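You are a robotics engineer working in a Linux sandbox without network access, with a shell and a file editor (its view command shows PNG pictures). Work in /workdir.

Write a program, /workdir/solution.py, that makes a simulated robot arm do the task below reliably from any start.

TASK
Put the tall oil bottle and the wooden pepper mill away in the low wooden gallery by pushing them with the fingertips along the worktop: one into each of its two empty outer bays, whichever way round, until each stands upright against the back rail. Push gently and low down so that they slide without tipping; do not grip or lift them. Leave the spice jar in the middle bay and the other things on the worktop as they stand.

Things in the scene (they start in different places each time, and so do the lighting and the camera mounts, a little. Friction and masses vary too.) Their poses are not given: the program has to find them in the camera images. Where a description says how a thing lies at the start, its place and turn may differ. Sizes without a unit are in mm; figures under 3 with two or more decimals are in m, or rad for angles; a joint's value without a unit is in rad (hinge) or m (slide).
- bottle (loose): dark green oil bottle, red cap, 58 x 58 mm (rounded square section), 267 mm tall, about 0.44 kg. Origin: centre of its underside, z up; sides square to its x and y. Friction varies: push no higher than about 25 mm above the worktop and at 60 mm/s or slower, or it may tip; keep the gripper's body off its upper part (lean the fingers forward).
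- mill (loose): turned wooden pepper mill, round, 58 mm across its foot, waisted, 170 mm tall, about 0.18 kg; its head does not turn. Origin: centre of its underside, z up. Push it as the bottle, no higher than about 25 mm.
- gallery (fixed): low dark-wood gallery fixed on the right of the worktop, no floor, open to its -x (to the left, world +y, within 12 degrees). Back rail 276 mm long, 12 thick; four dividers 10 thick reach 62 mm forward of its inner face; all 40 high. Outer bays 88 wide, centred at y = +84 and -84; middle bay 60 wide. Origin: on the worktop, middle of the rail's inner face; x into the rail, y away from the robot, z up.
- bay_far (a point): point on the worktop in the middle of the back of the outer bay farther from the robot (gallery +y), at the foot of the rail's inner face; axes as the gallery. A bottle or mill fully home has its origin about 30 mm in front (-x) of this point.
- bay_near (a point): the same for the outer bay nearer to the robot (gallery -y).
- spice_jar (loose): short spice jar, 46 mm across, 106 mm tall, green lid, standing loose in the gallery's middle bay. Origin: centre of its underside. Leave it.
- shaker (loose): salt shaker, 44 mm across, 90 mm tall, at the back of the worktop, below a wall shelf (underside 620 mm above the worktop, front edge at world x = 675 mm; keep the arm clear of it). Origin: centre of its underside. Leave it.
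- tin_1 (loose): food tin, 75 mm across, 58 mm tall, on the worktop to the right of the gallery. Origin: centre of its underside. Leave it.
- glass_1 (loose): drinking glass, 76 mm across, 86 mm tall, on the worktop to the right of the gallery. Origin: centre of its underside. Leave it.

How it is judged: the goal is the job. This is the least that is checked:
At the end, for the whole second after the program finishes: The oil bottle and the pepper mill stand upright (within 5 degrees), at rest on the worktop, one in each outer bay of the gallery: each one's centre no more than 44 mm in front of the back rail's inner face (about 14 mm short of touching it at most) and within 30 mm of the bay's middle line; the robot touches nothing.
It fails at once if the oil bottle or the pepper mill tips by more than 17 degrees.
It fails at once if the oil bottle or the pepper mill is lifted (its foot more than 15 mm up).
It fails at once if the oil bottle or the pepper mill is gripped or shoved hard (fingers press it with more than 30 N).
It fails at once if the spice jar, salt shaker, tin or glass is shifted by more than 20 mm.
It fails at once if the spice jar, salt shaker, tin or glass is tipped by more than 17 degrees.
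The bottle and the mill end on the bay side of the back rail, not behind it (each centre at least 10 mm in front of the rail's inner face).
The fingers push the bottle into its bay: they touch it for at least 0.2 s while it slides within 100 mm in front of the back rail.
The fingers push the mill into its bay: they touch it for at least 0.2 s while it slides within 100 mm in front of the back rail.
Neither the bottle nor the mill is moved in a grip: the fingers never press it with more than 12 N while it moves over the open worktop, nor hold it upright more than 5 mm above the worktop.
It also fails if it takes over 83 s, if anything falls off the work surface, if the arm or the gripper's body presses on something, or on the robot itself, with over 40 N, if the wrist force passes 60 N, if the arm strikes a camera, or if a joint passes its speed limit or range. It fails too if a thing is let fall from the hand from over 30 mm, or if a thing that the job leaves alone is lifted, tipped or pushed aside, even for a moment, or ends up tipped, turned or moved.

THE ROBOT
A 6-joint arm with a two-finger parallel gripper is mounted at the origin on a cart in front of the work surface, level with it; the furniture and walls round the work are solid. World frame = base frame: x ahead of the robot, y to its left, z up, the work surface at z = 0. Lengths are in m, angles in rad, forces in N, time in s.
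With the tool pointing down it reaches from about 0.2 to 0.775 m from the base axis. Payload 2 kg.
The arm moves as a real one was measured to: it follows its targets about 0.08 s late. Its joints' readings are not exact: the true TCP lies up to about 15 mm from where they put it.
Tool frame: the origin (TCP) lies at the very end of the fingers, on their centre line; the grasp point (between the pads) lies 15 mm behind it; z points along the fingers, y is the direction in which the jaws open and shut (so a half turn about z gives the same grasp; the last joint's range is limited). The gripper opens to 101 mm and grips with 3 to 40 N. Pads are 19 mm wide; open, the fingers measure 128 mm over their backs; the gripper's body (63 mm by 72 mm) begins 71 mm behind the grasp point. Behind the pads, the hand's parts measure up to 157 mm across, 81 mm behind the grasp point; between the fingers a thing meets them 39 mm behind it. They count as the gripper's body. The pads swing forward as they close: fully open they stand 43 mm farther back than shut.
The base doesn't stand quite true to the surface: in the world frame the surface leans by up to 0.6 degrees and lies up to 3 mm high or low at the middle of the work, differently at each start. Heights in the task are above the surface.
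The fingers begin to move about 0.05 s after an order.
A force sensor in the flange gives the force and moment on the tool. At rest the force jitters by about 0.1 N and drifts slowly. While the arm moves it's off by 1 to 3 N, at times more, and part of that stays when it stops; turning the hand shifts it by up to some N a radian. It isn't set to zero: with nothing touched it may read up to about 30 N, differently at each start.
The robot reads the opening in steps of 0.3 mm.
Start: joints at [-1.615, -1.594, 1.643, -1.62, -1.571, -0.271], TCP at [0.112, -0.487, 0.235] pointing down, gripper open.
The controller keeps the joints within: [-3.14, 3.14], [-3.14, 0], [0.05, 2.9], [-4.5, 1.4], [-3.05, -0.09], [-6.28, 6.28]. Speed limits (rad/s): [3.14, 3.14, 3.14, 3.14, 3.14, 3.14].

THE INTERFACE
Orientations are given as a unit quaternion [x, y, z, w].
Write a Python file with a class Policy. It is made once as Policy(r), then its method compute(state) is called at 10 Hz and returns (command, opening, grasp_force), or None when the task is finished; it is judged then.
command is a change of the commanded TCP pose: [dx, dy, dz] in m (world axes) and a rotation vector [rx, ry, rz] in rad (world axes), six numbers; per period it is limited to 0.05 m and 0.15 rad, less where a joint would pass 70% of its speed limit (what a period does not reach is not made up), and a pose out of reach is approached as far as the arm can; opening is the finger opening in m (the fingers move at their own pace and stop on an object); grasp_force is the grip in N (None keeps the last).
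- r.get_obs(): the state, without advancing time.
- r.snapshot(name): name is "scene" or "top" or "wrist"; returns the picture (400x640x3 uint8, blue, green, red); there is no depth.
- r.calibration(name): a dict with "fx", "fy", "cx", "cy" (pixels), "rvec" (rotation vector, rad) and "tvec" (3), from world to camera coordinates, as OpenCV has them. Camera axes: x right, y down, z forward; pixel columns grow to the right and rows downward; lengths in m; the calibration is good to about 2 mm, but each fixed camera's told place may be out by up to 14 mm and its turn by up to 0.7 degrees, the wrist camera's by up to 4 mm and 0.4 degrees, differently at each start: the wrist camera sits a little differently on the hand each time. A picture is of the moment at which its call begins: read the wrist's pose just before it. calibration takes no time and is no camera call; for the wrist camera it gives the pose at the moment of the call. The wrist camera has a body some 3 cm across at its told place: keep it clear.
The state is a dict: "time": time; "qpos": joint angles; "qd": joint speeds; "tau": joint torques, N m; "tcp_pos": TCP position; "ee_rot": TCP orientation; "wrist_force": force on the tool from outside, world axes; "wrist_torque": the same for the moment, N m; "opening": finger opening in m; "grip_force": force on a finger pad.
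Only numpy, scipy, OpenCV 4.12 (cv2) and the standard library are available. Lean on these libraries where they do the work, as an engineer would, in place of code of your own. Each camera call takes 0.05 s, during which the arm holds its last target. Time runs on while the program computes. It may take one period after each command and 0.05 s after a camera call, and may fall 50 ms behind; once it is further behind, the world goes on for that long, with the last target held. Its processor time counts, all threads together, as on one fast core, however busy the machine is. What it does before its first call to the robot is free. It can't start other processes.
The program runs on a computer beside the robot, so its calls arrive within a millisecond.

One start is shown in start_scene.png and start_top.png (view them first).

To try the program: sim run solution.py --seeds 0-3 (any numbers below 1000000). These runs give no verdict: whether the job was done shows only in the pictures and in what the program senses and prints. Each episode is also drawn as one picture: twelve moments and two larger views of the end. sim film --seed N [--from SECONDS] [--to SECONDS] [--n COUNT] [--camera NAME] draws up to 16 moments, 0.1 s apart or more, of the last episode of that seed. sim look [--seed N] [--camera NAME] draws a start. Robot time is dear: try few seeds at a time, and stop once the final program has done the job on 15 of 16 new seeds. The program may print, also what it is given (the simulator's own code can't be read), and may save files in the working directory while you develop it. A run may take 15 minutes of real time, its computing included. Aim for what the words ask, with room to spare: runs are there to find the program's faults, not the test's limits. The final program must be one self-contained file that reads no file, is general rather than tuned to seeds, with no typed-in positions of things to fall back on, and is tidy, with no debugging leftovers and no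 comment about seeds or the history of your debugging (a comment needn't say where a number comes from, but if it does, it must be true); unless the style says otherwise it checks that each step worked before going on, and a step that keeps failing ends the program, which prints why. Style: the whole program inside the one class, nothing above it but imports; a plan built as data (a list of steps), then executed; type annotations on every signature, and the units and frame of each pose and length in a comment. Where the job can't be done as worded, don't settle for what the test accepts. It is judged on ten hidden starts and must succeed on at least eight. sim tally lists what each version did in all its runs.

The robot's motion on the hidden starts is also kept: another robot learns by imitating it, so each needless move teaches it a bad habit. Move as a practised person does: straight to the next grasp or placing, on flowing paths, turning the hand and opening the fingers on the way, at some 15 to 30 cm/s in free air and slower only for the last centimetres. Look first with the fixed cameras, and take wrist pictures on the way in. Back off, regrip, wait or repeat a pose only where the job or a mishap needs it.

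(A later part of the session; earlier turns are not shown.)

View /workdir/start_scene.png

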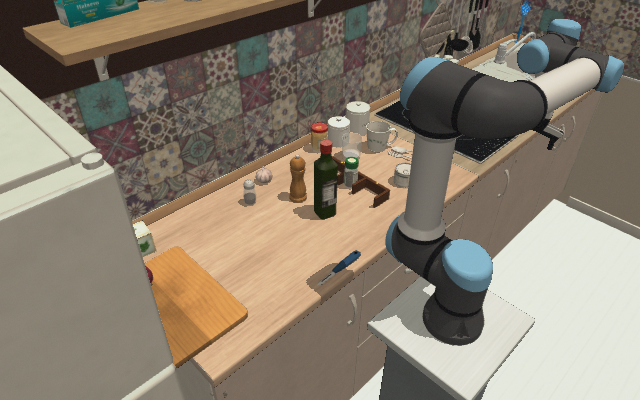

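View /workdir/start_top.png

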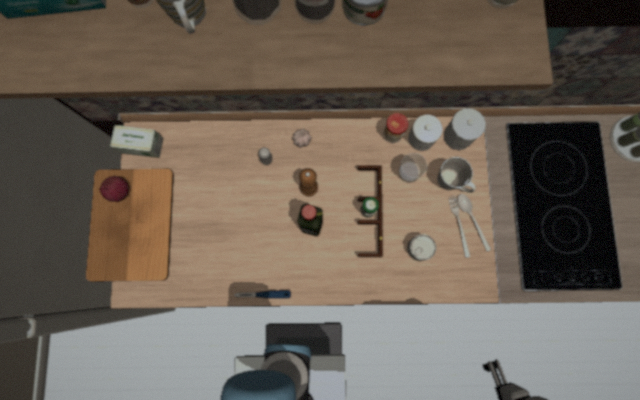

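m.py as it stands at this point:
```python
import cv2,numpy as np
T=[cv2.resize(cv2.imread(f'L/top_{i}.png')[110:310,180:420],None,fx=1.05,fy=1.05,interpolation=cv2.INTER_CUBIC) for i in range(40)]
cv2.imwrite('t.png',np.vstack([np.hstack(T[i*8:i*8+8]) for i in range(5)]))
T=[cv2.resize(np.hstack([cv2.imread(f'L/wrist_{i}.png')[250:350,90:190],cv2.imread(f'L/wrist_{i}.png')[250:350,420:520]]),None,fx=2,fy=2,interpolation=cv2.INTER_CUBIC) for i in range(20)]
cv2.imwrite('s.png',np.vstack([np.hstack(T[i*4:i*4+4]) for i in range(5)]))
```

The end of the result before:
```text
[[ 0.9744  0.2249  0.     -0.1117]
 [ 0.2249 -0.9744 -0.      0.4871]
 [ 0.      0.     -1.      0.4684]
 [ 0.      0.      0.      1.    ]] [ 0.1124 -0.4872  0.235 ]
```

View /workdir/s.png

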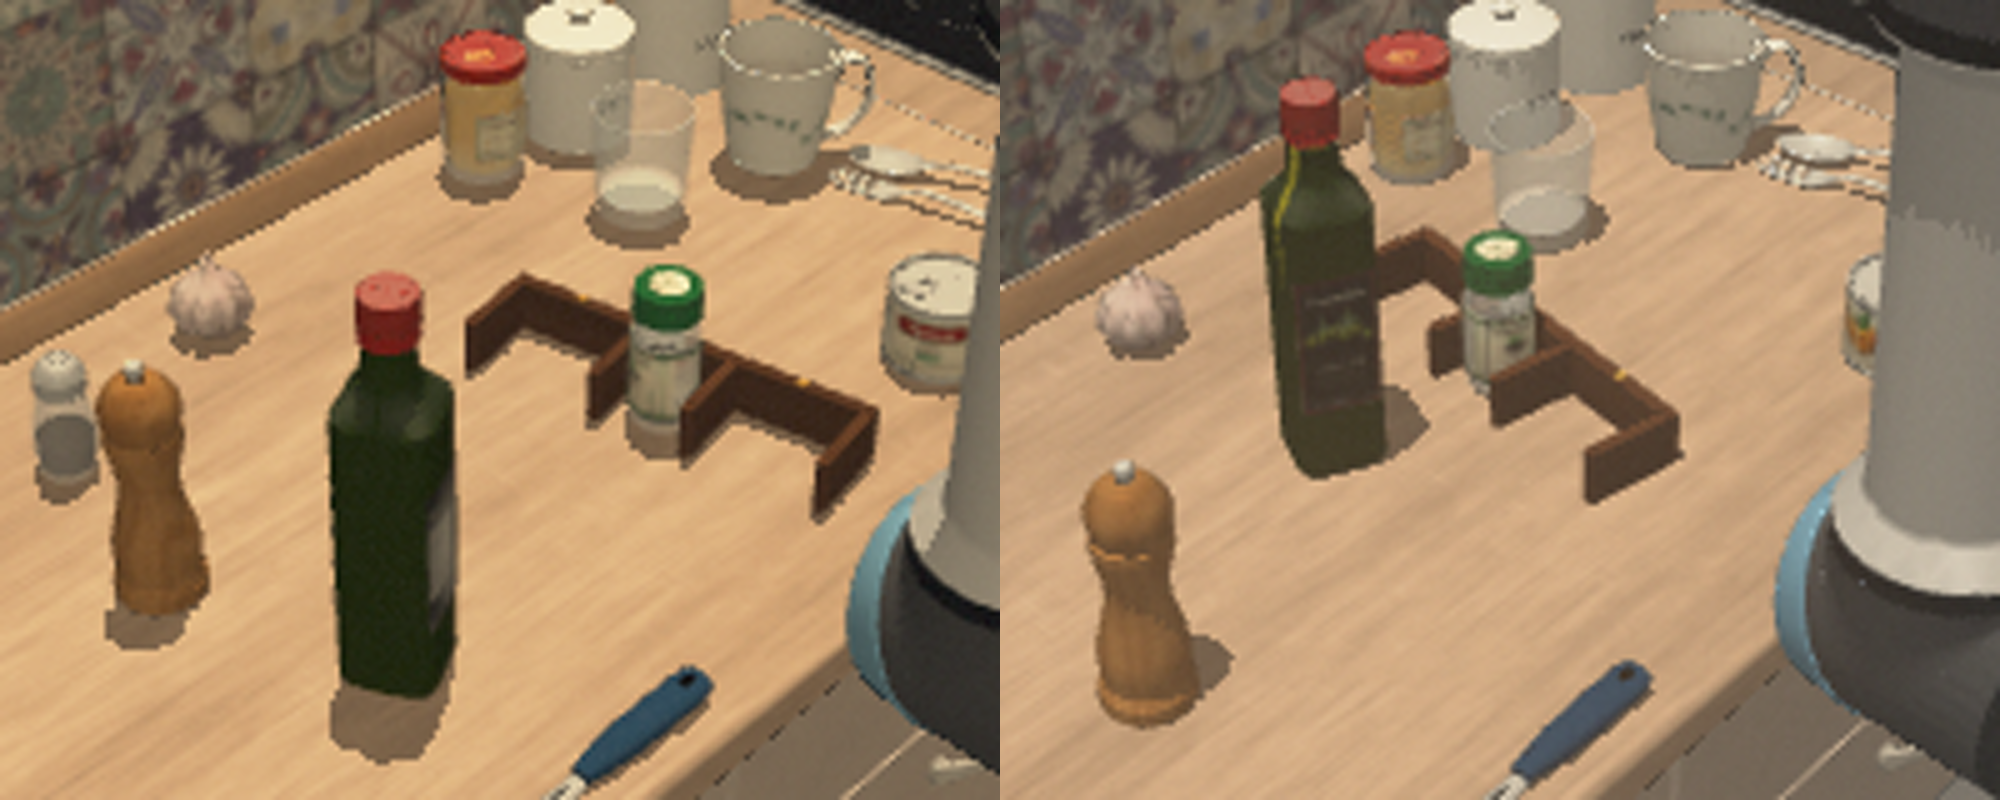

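```bash
cd /workdir; cat > probe2.py <<'E'
import numpy as np, pickle, os
from scipy.spatial.transform import Rotation as R
def rot(h,lean):
    h=np.radians(h);l=np.radians(lean)
    f=np.array([np.cos(h),np.sin(h),0]);u=np.array([0,0,1.])
    z=f*np.sin(l)-u*np.cos(l);x=f*np.cos(l)+u*np.sin(l)
    return R.from_matrix(np.column_stack([x,np.cross(z,x),z]))
class Policy:
    def __init__(s,r):
        s.r=r;s.g=None;s.log=[];s.pics=[];s.o=.101
    def snap(s,n='wrist'):
        st=s.r.get_obs();c=s.r.calibration(n);s.pics.append((n,st,c,s.r.snapshot(n)))
    def go(s,p,Rt,v=.25):
        p=np.array(p);n=int(np.ceil(max(np.linalg.norm(p-s.p)/v,(Rt*s.R.inv()).magnitude()/.8)*10*1.3))+1
        dp=p-s.p;dr=(Rt*s.R.inv()).as_rotvec();w=np.diff((1-np.cos(np.linspace(0,np.pi,n+1)))/2)
        for k in w: yield np.r_[dp*k,dr*k]
        s.p=p;s.R=Rt
        for _ in range(3): yield np.zeros(6)
    def run(s):
        s.snap('top');s.snap('scene');s.snap()
        yield from s.go([.4,-.2,.3],rot(-90,20));s.snap()
        s.o=.028
        yield from s.go([.48,-.12,.2],rot(-90,45));s.snap()
        yield from s.go([.48,-.12,.36],rot(-90,45));s.snap()
        yield from s.go([.48,.1,.36],rot(-90,45));s.snap()
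        yield from s.go([.55,.28,.3],rot(-90,45));s.snap();s.snap('scene');s.snap('top')
        yield from s.go([.55,.28,.2],rot(-90,70));s.snap()
        yield from s.go([.55,.3,.12],rot(-90,70));s.snap()
        yield from s.go([.61,.27,.15],rot(-90,45));s.snap()
        yield from s.go([.61,.25,.08],rot(-90,45));s.snap()
        yield from s.go([.61,.24,.03],rot(-90,45));s.snap();s.snap('scene');s.snap('top')
        f0=s.st['wrist_force'].copy()
        for i in range(60):
            yield np.array([0,0,-.0007,0,0,0]);s.p=s.p+[0,0,-.0007]
            print('touch',s.st['time'].__round__(2),s.p[2].round(4),s.st['tcp_pos'].round(4),(s.st['wrist_force']-f0).round(1))
            if s.st['wrist_force'][2]-f0[2]>5:break
        s.snap()
        yield from s.go(s.p+[0,0,.009],s.R);s.snap()
        yield from s.go([.61,.28,.1],rot(-90,45))
        yield from s.go([.46,.22,.15],rot(-90,45));s.snap()
        yield from s.go([.46,.2,.08],rot(-90,45));s.snap()
        yield from s.go([.46,.19,.03],rot(-90,45));s.snap()
        yield from s.go([.42,.18,.03],rot(-55,45));s.snap();s.snap('scene');s.snap('top')
        for i in range(8):
            yield np.array([0,.005,.005,0,0,0])
            if i>3:s.snap()
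            print(s.st['time'],s.st['tcp_pos'])
    def compute(s,st):
        s.st=st;s.log.append(st)
        if s.g is None:
            s.p=st['tcp_pos'].copy();s.R=R.from_quat(st['ee_rot']);s.g=s.run()
        c=next(s.g,None)
        if c is None:
            pickle.dump((s.log,s.pics),open('d/e1.pk','wb'));return None
        return c,s.o,10
E
sim run probe2.py --seeds 1; cat > m.py <<'E'
import pickle,cv2,numpy as np
log,pics=pickle.load(open('d/e1.pk','rb'))
W=[(i,p[3].copy()) for i,p in enumerate(pics) if p[0]=='wrist'][1:17]
for i,w in W: cv2.putText(w,str(i),(5,30),0,1,(0,255,255),2)
W=[cv2.resize(w,None,fx=.8,fy=.8,interpolation=cv2.INTER_AREA) for i,w in W]
cv2.imwrite('s.png',np.vstack([np.hstack(W[i*4:i*4+4]) for i in range(4)]))
W=[p[3] for p in pics if p[0]!='wrist'][2:]
cv2.imwrite('t.png',np.vstack([np.hstack(W[0::2]),np.hstack(W[1::2])]))
E
python3 m.py
```

View /workdir/s.png

View /workdir/t.png

```text
seed 1: stopped at 9.19 s: the arm or the gripper's body pressed on something with over 40 N (arm wrist2 on fridge_c1) (9.19 s)
  peaks (forces smoothed over 0.04 s; joint_speed as a share of its limit): {'wrist_N': 6.38, 'joint_speed': 0.31}
seed 1 drawn, picture: /workdir/pics/film_3_1.png
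1 run
Traceback (most recent call last):
  File "/workdir/m.py", line 2, in <module>
    log,pics=pickle.load(open('d/e1.pk','rb'))
                         ~~~~^^^^^^^^^^^^^^^^
FileNotFoundError: [Errno 2] No such file or directory: 'd/e1.pk'
```

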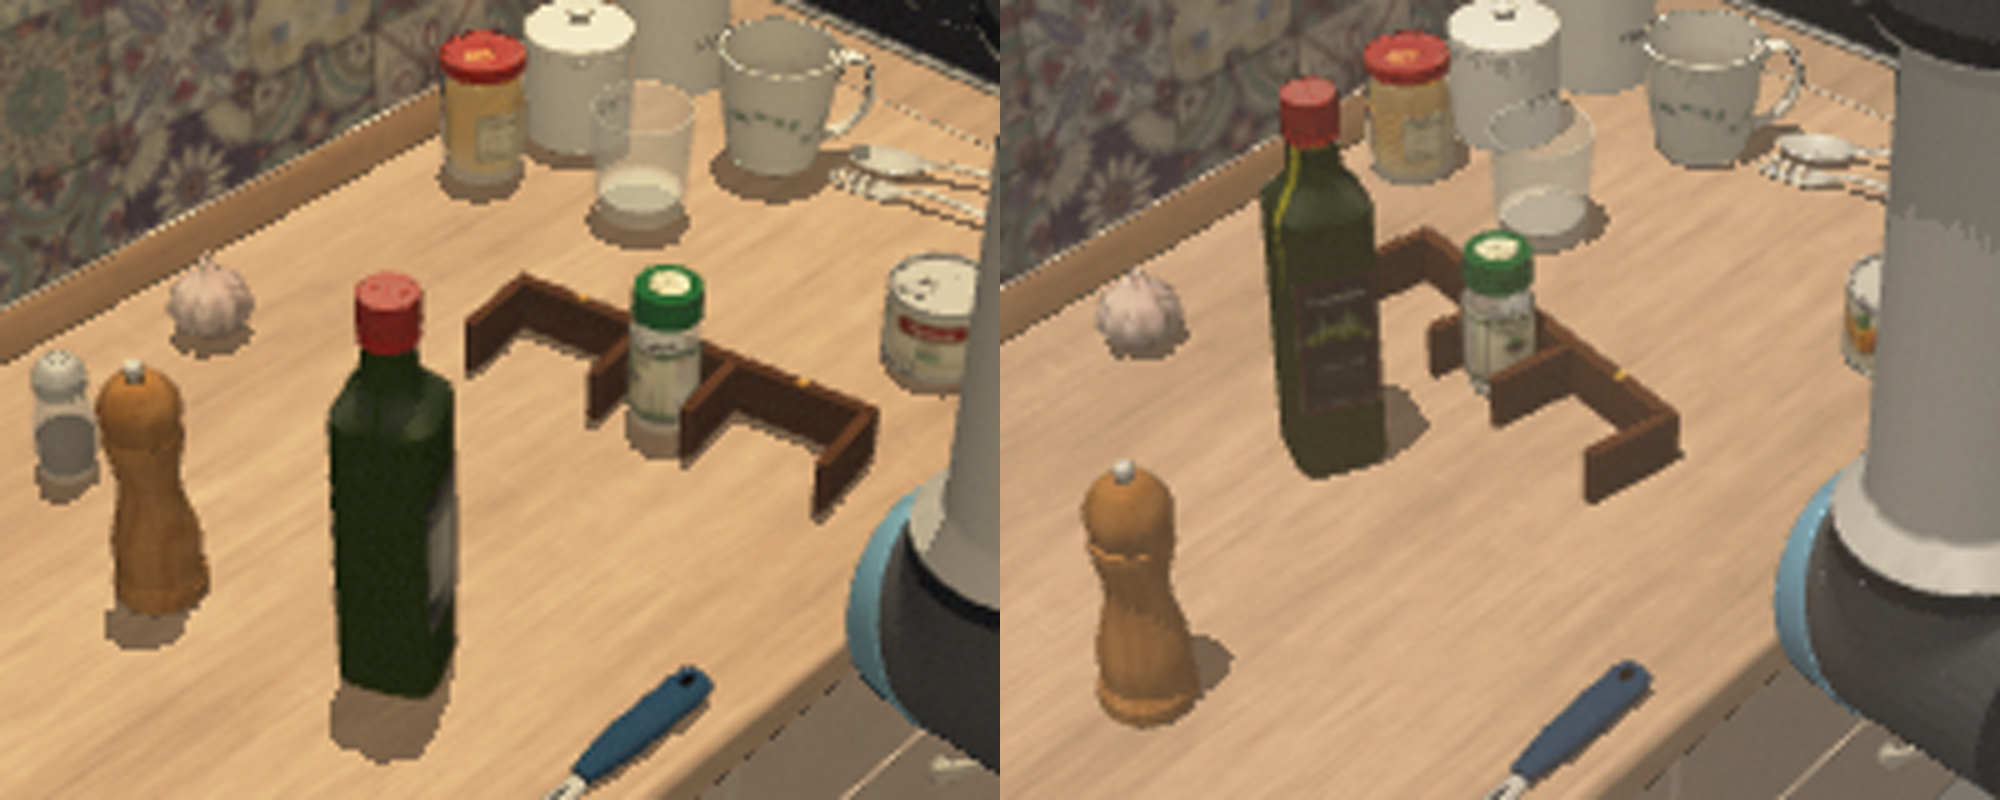

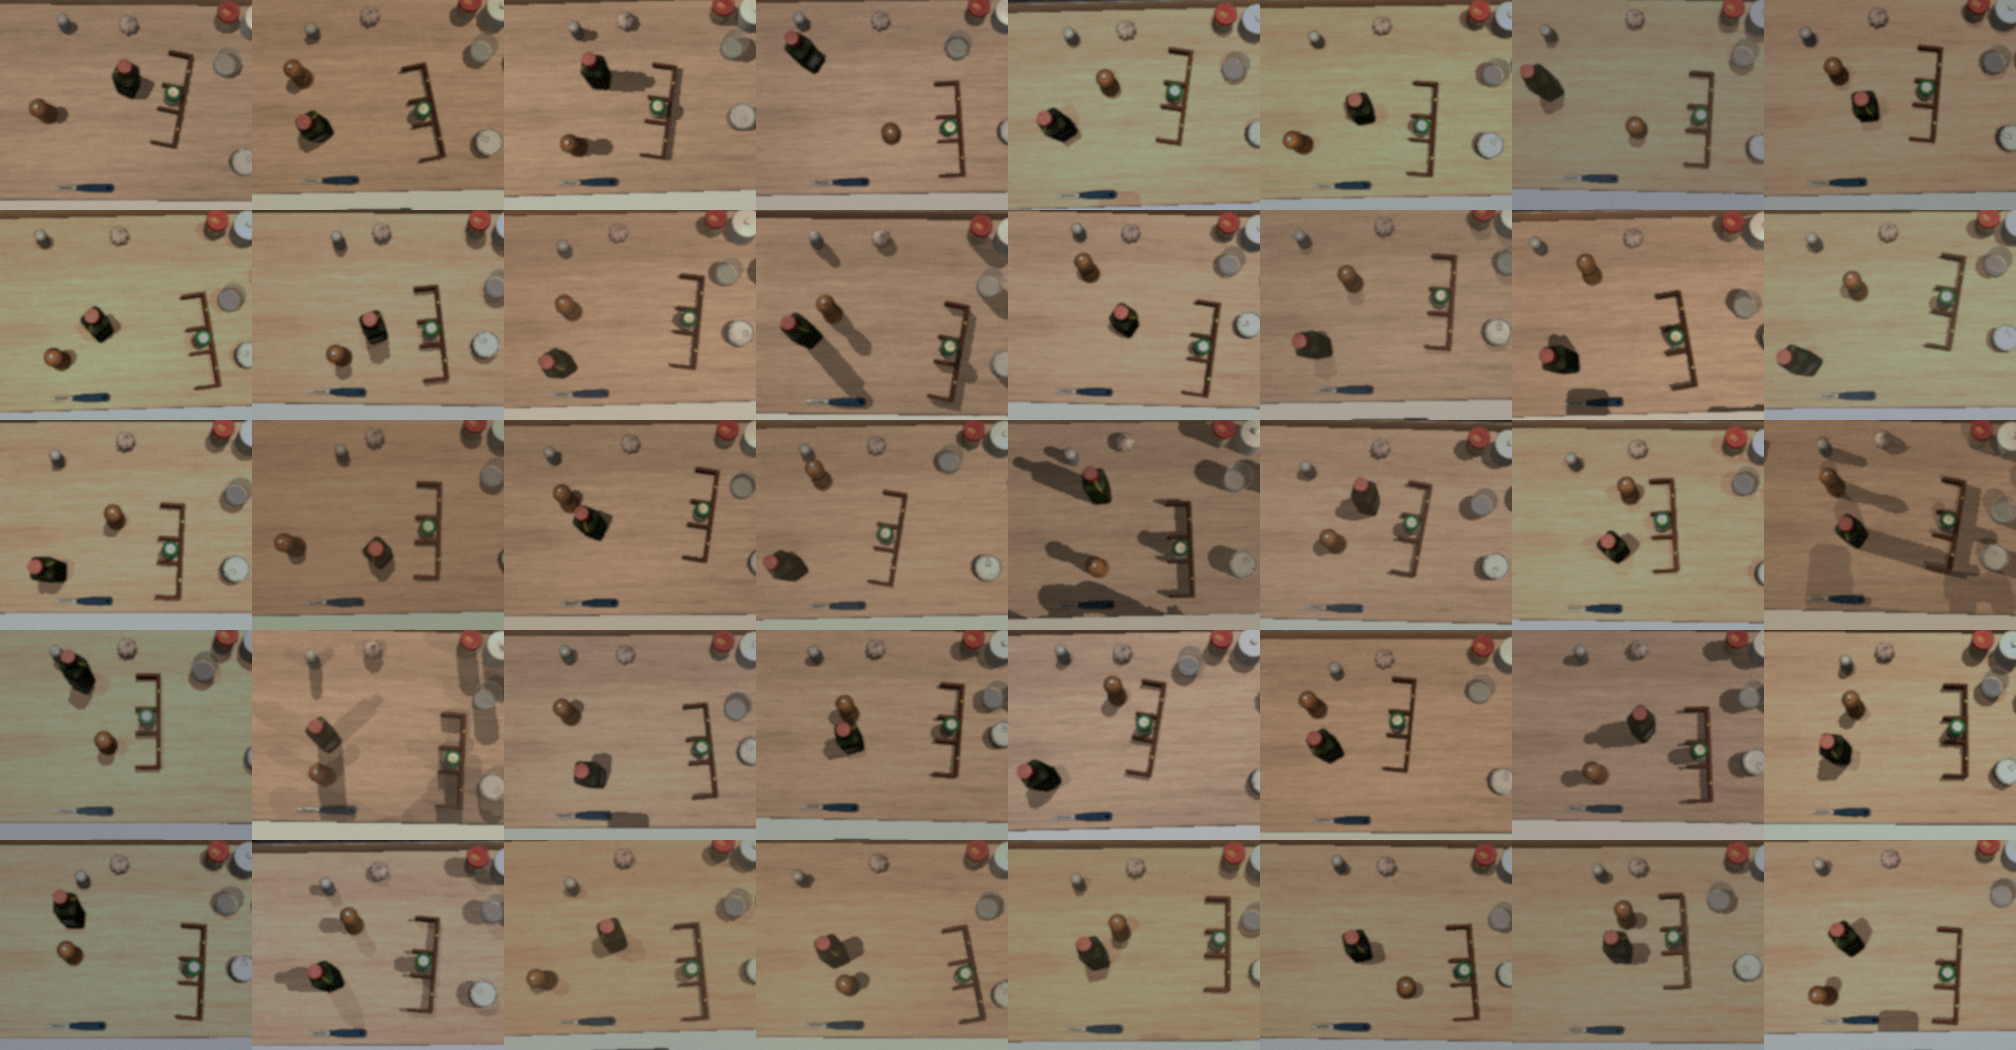

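View /workdir/pics/film_3_1.png

```bash
cd /workdir; cat > m.py <<'E'
import pickle,cv2,numpy as np
D=pickle.load(open('d/p0.pk','rb'))
out=[]
for n in('top','scene'):
    c=D['c_'+n];K=np.array([[c['fx'],0,c['cx']],[0,c['fy'],c['cy']],[0,0,1]])
    im=cv2.resize(np.clip(D[n]*1.4,0,255).astype('u1'),None,fx=1.6,fy=1.6,interpolation=cv2.INTER_CUBIC)
    for y,col in((.55,(0,0,255)),(.6,(0,255,0)),(.65,(255,0,0))):
        P=np.array([[.25,y,-.85],[.25,y,.7],[.88,y,.7],[.88,y,0],[.25,y,0]])
        uv=cv2.projectPoints(P,c['rvec'],c['tvec'],K,None)[0].reshape(-1,2)*1.6
        cv2.polylines(im,[uv.astype('i4')],False,col,1)
    out.append(im)
cv2.imwrite('s.png',np.hstack(out))
E
python3 m.py
```

View /workdir/s.png

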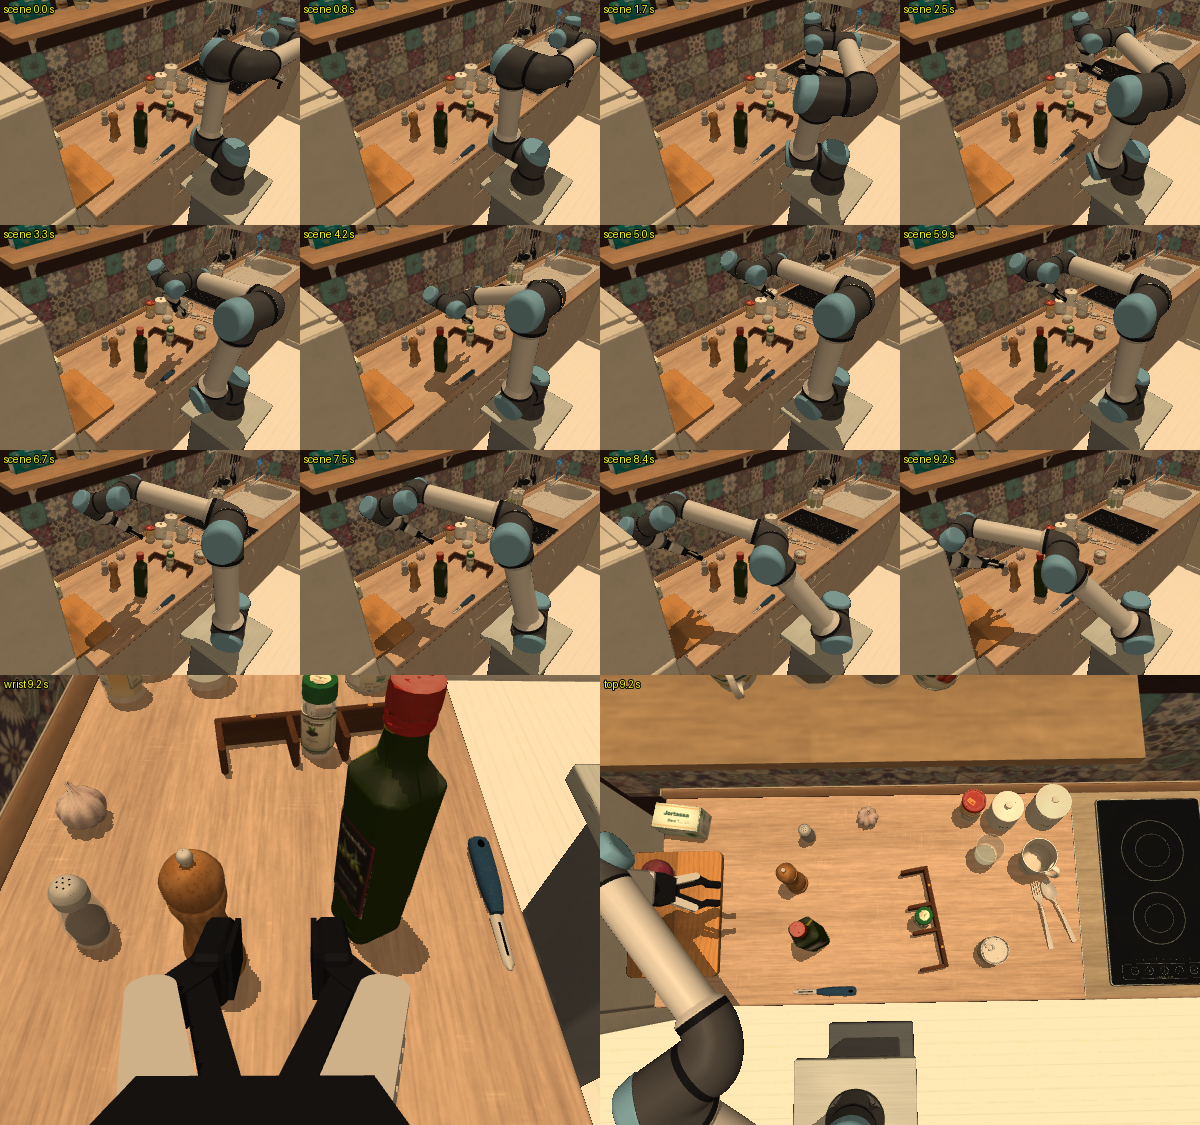

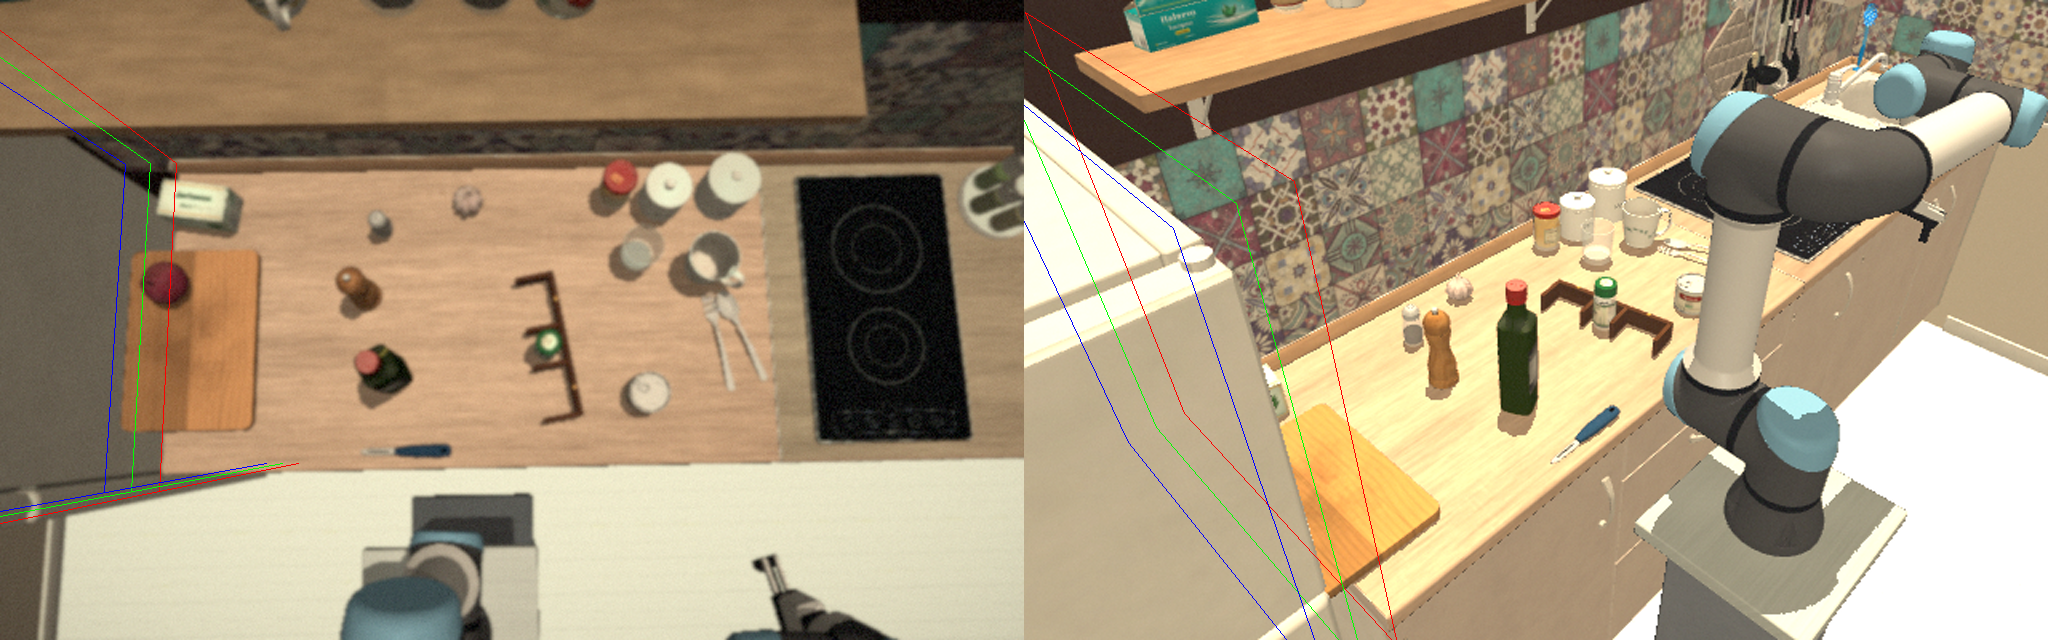

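```bash
cd /workdir; python3 - <<'E'
s=open('probe2.py').read()
s=s.replace(",45)",",40)").replace("[.55,.28,.3]","[.55,.25,.3]").replace("[.55,.28,.2],rot(-90,70)","[.55,.22,.25],rot(-90,60)").replace("[.55,.3,.12],rot(-90,70)","[.56,.23,.14],rot(-90,60)").replace("[.61,.28,.1]","[.61,.27,.1]")
s=s.replace("s.r.snapshot(n)))","s.r.snapshot(n)));pickle.dump(s.pics[-1],open(f'd/e1_{len(s.pics)-1}.pk','wb'))")
open('probe2.py','w').write(s)
E
sim run probe2.py --seeds 1; cat > m.py <<'E'
import pickle,cv2,numpy as np
log,pics=pickle.load(open('d/e1.pk','rb'))
W=[(i,p[3].copy()) for i,p in enumerate(pics) if p[0]=='wrist'][1:17]
for i,w in W: cv2.putText(w,str(i),(5,30),0,1,(0,255,255),2)
W=[cv2.resize(w,None,fx=.8,fy=.8,interpolation=cv2.INTER_AREA) for i,w in W]
cv2.imwrite('s.png',np.vstack([np.hstack(W[i*4:i*4+4]) for i in range(4)]))
W=[p[3] for p in pics if p[0]!='wrist'][2:]
cv2.imwrite('t.png',np.vstack([np.hstack(W[0::2]),np.hstack(W[1::2])]))
E
python3 m.py
```

```text
seed 1: ran (24.85 s)
  peaks (forces smoothed over 0.04 s; joint_speed as a share of its limit): {'wrist_N': 10.39, 'joint_speed': 0.31}
  printed:
    touch 13.55 0.0293 [0.61   0.24   0.0298] [ 0.5 -0.2 -0.3]
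    touch 13.65 0.0286 [0.61   0.24   0.0291] [ 0.6 -0.3 -0.5]
    touch 13.75 0.0279 [0.61   0.24   0.0284] [ 0.4 -0.2 -0.4]
    touch 13.85 0.0272 [0.61   0.24   0.0277] [ 0.5  0.1 -1.1]
    touch 13.95 0.0265 [0.61  0.24  0.027] [ 0.1 -0.1 -0.8]
    touch 14.05 0.0258 [0.61   0.24   0.0263] [ 0.6 -0.1 -0.5]
    touch 14.15 0.0251 [0.61   0.24   0.0256] [ 0.6 -0.2 -0.5]
    touch 14.25 0.0244 [0.61   0.24   0.0249] [ 0.5 -0.1  0.1]
    touch 14.35 0.0237 [0.61   0.24   0.0242] [ 0.3 -0.4 -0.2]
    touch 14.45 0.023 [0.61   0.24   0.0235] [-0.6 -0.2 -0.5]
    touch 14.55 0.0223 [0.61   0.24   0.0228] [-0.  -0.1 -0.7]
    touch 14.65 0.0216 [0.61   0.24   0.0221] [ 0.3 -0.5 -0.3]
    touch 14.75 0.0209 [0.61   0.24   0.0214] [ 0.6 -0.5 -0.5]
    touch 14.85 0.0202 [0.61   0.24   0.0207] [ 0.1  0.  -0. ]
    touch 14.95 0.0195 [0.61 0.24 0.02] [ 0.1 -0.2 -0.3]
    touch 15.05 0.0188 [0.61   0.24   0.0193] [-0.2  0.  -0.4]
    touch 15.15 0.0181 [0.61   0.24   0.0186] [-0.1 -1.1 -0.4]
    touch 15.25 0.0174 [0.61   0.24   0.0179] [ 0.3 -0.3 -0.9]
    touch 15.35 0.0167 [0.61   0.24   0.0172] [ 0.5 -0.6 -0.3]
    touch 15.45 0.016 [0.61   0.24   0.0165] [ 0.5 -1.  -0.3]
    touch 15.55 0.0153 [0.61   0.24   0.0158] [ 0.3 -0.7 -0.6]
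    touch 15.65 0.0146 [0.61   0.24   0.0151] [ 0.2 -0.7 -0.9]
    touch 15.75 0.0139 [0.61   0.24   0.0144] [-0.3 -0.2 -0.8]
    touch 15.85 0.0132 [0.61   0.24   0.0137] [-0.  -0.2 -0.3]
    touch 15.95 0.0125 [0.61  0.24  0.013] [-0.3 -0.6 -0.5]
    touch 16.05 0.0118 [0.61   0.24   0.0123] [-0.4 -0.4 -0.3]
    touch 16.15 0.0111 [0.61   0.24   0.0116] [ 0.2 -0.7 -0.3]
    touch 16.25 0.0104 [0.61   0.24   0.0109] [-0.2 -0.6 -0.3]
    touch 16.35 0.0097 [0.61   0.24   0.0102] [-0.1 -0.7 -0.3]
    touch 16.45 0.009 [0.6101 0.24   0.0096] [-0.1 -0.4  2. ]
    touch 16.55 0.0083 [0.6101 0.24   0.0093] [-3.2  0.4  7.7]
    22.65 [0.41982844 0.18149561 0.03145306]
    22.75 [0.41998329 0.18622981 0.03620401]
    22.85 [0.42002514 0.1912639  0.04124008]
    22.95 [0.42002884 0.19628244 0.04625972]
    23.05 [0.42001617 0.20127412 0.05124158]
    23.2 [0.41993764 0.20653205 0.05649215]
    23.35 [0.41992951 0.2115214  0.06148607]
    23.5 [0.41993733 0.21651775 0.06649027]
seed 1 drawn, picture: /workdir/pics/film_4_1.png
1 run
```

View /workdir/s.png

View /workdir/t.png

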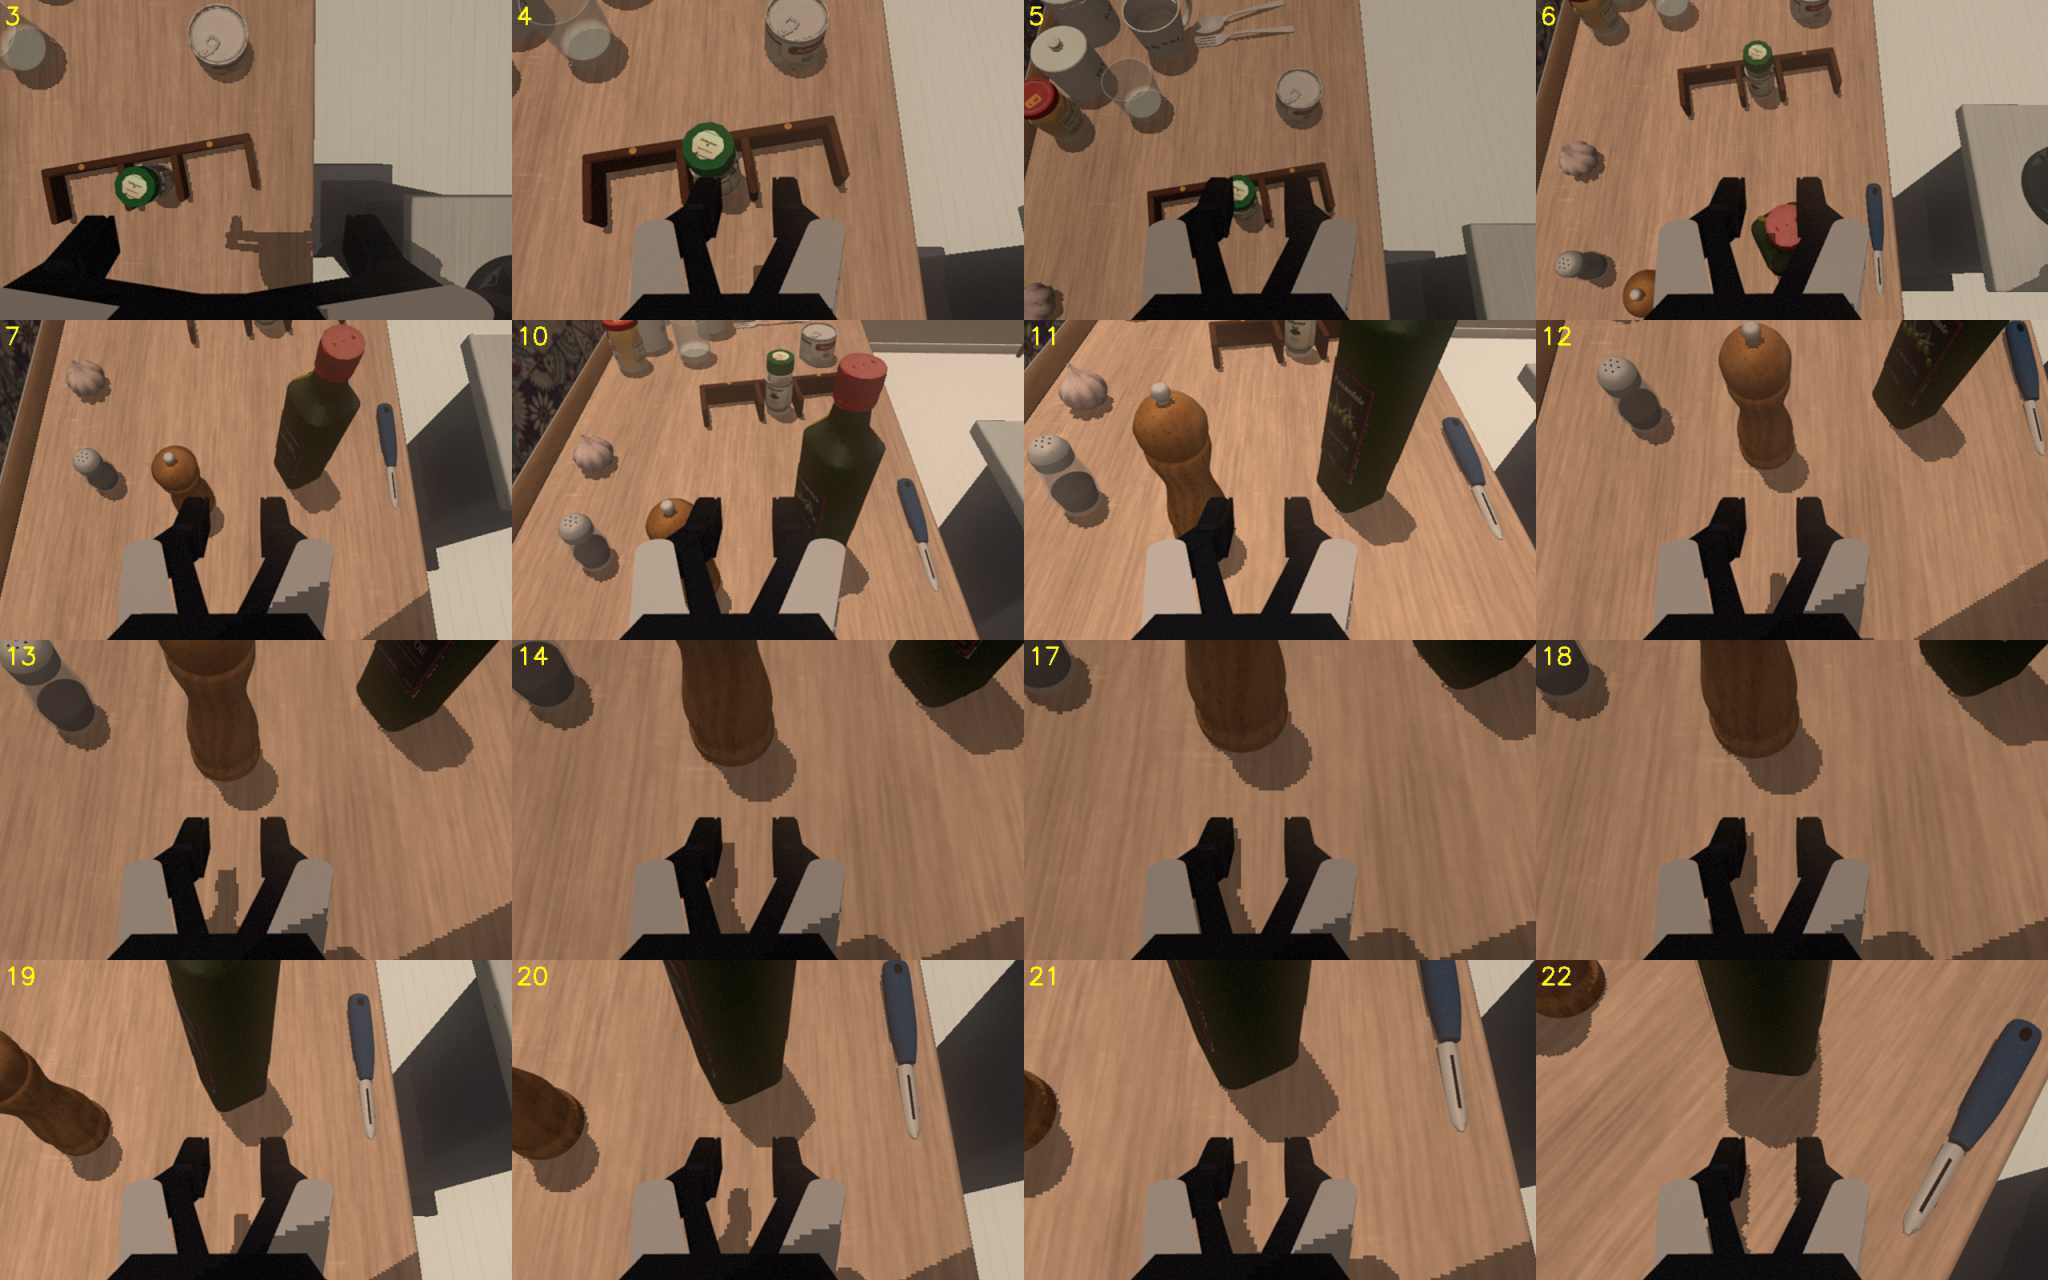

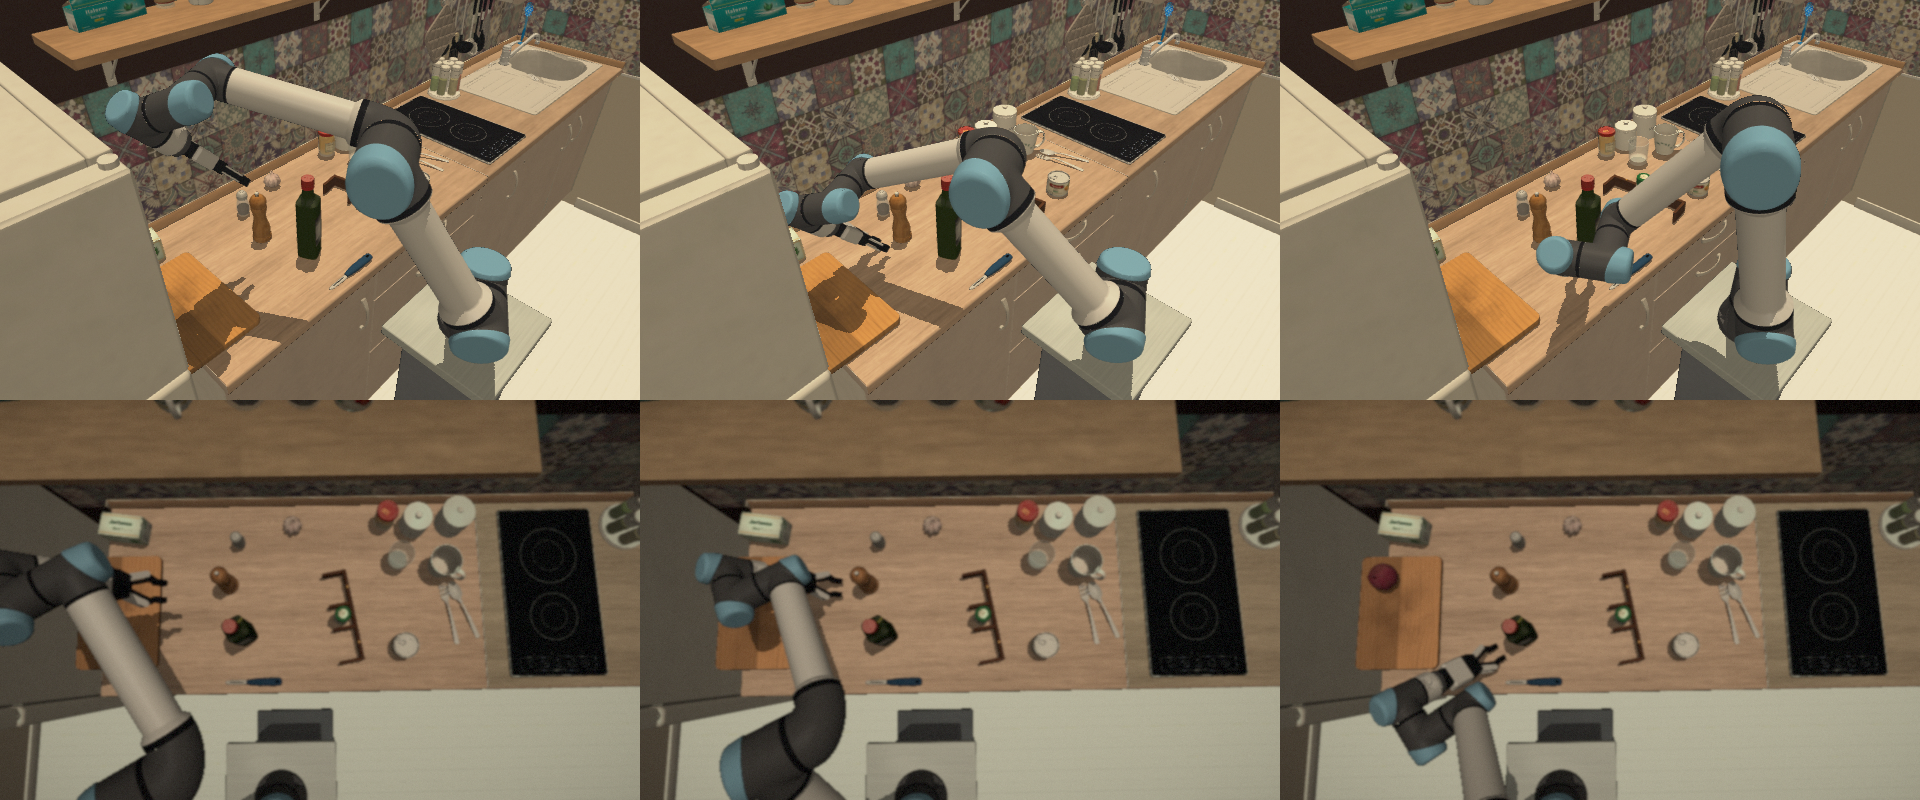

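```bash
cd /workdir; cat > m.py <<'E'
import pickle,cv2,numpy as np
log,pics=pickle.load(open('d/e1.pk','rb'))
def feats(im,wood):
    l=np.log((im.astype('f4')+6)/(wood+6))
    b=l[...,1];rg=l[...,2]-l[...,1];gb=l[...,1]-l[...,0]
    f=lambda x,a,c:cv2.applyColorMap(np.clip((x-a)/(c-a)*255,0,255).astype('u1'),cv2.COLORMAP_TURBO)
    return np.vstack([im,f(b,-2.5,.5),f(rg,-.5,.5),f(gb,-.5,.7)])
T=[]
for i in (1,4,11,15,20,23,25,30):
    im=cv2.imread(f'L/top_{i}.png')[110:310,180:420]
    T.append(feats(cv2.GaussianBlur(im,(0,0),.7),np.median(im.reshape(-1,3),0)))
A=np.hstack(T)
T=[]
for i in (4,7,11,14,22,6):
    im=pics[i][3]; wood=np.median(im[50:220,150:450].reshape(-1,3),0)
    T.append(cv2.resize(feats(cv2.GaussianBlur(im,(0,0),.7),wood),None,fx=.5,fy=.5,interpolation=cv2.INTER_AREA))
cv2.imwrite('s.png',np.vstack([A,np.hstack(T)]))
E
python3 m.py
```

View /workdir/s.png

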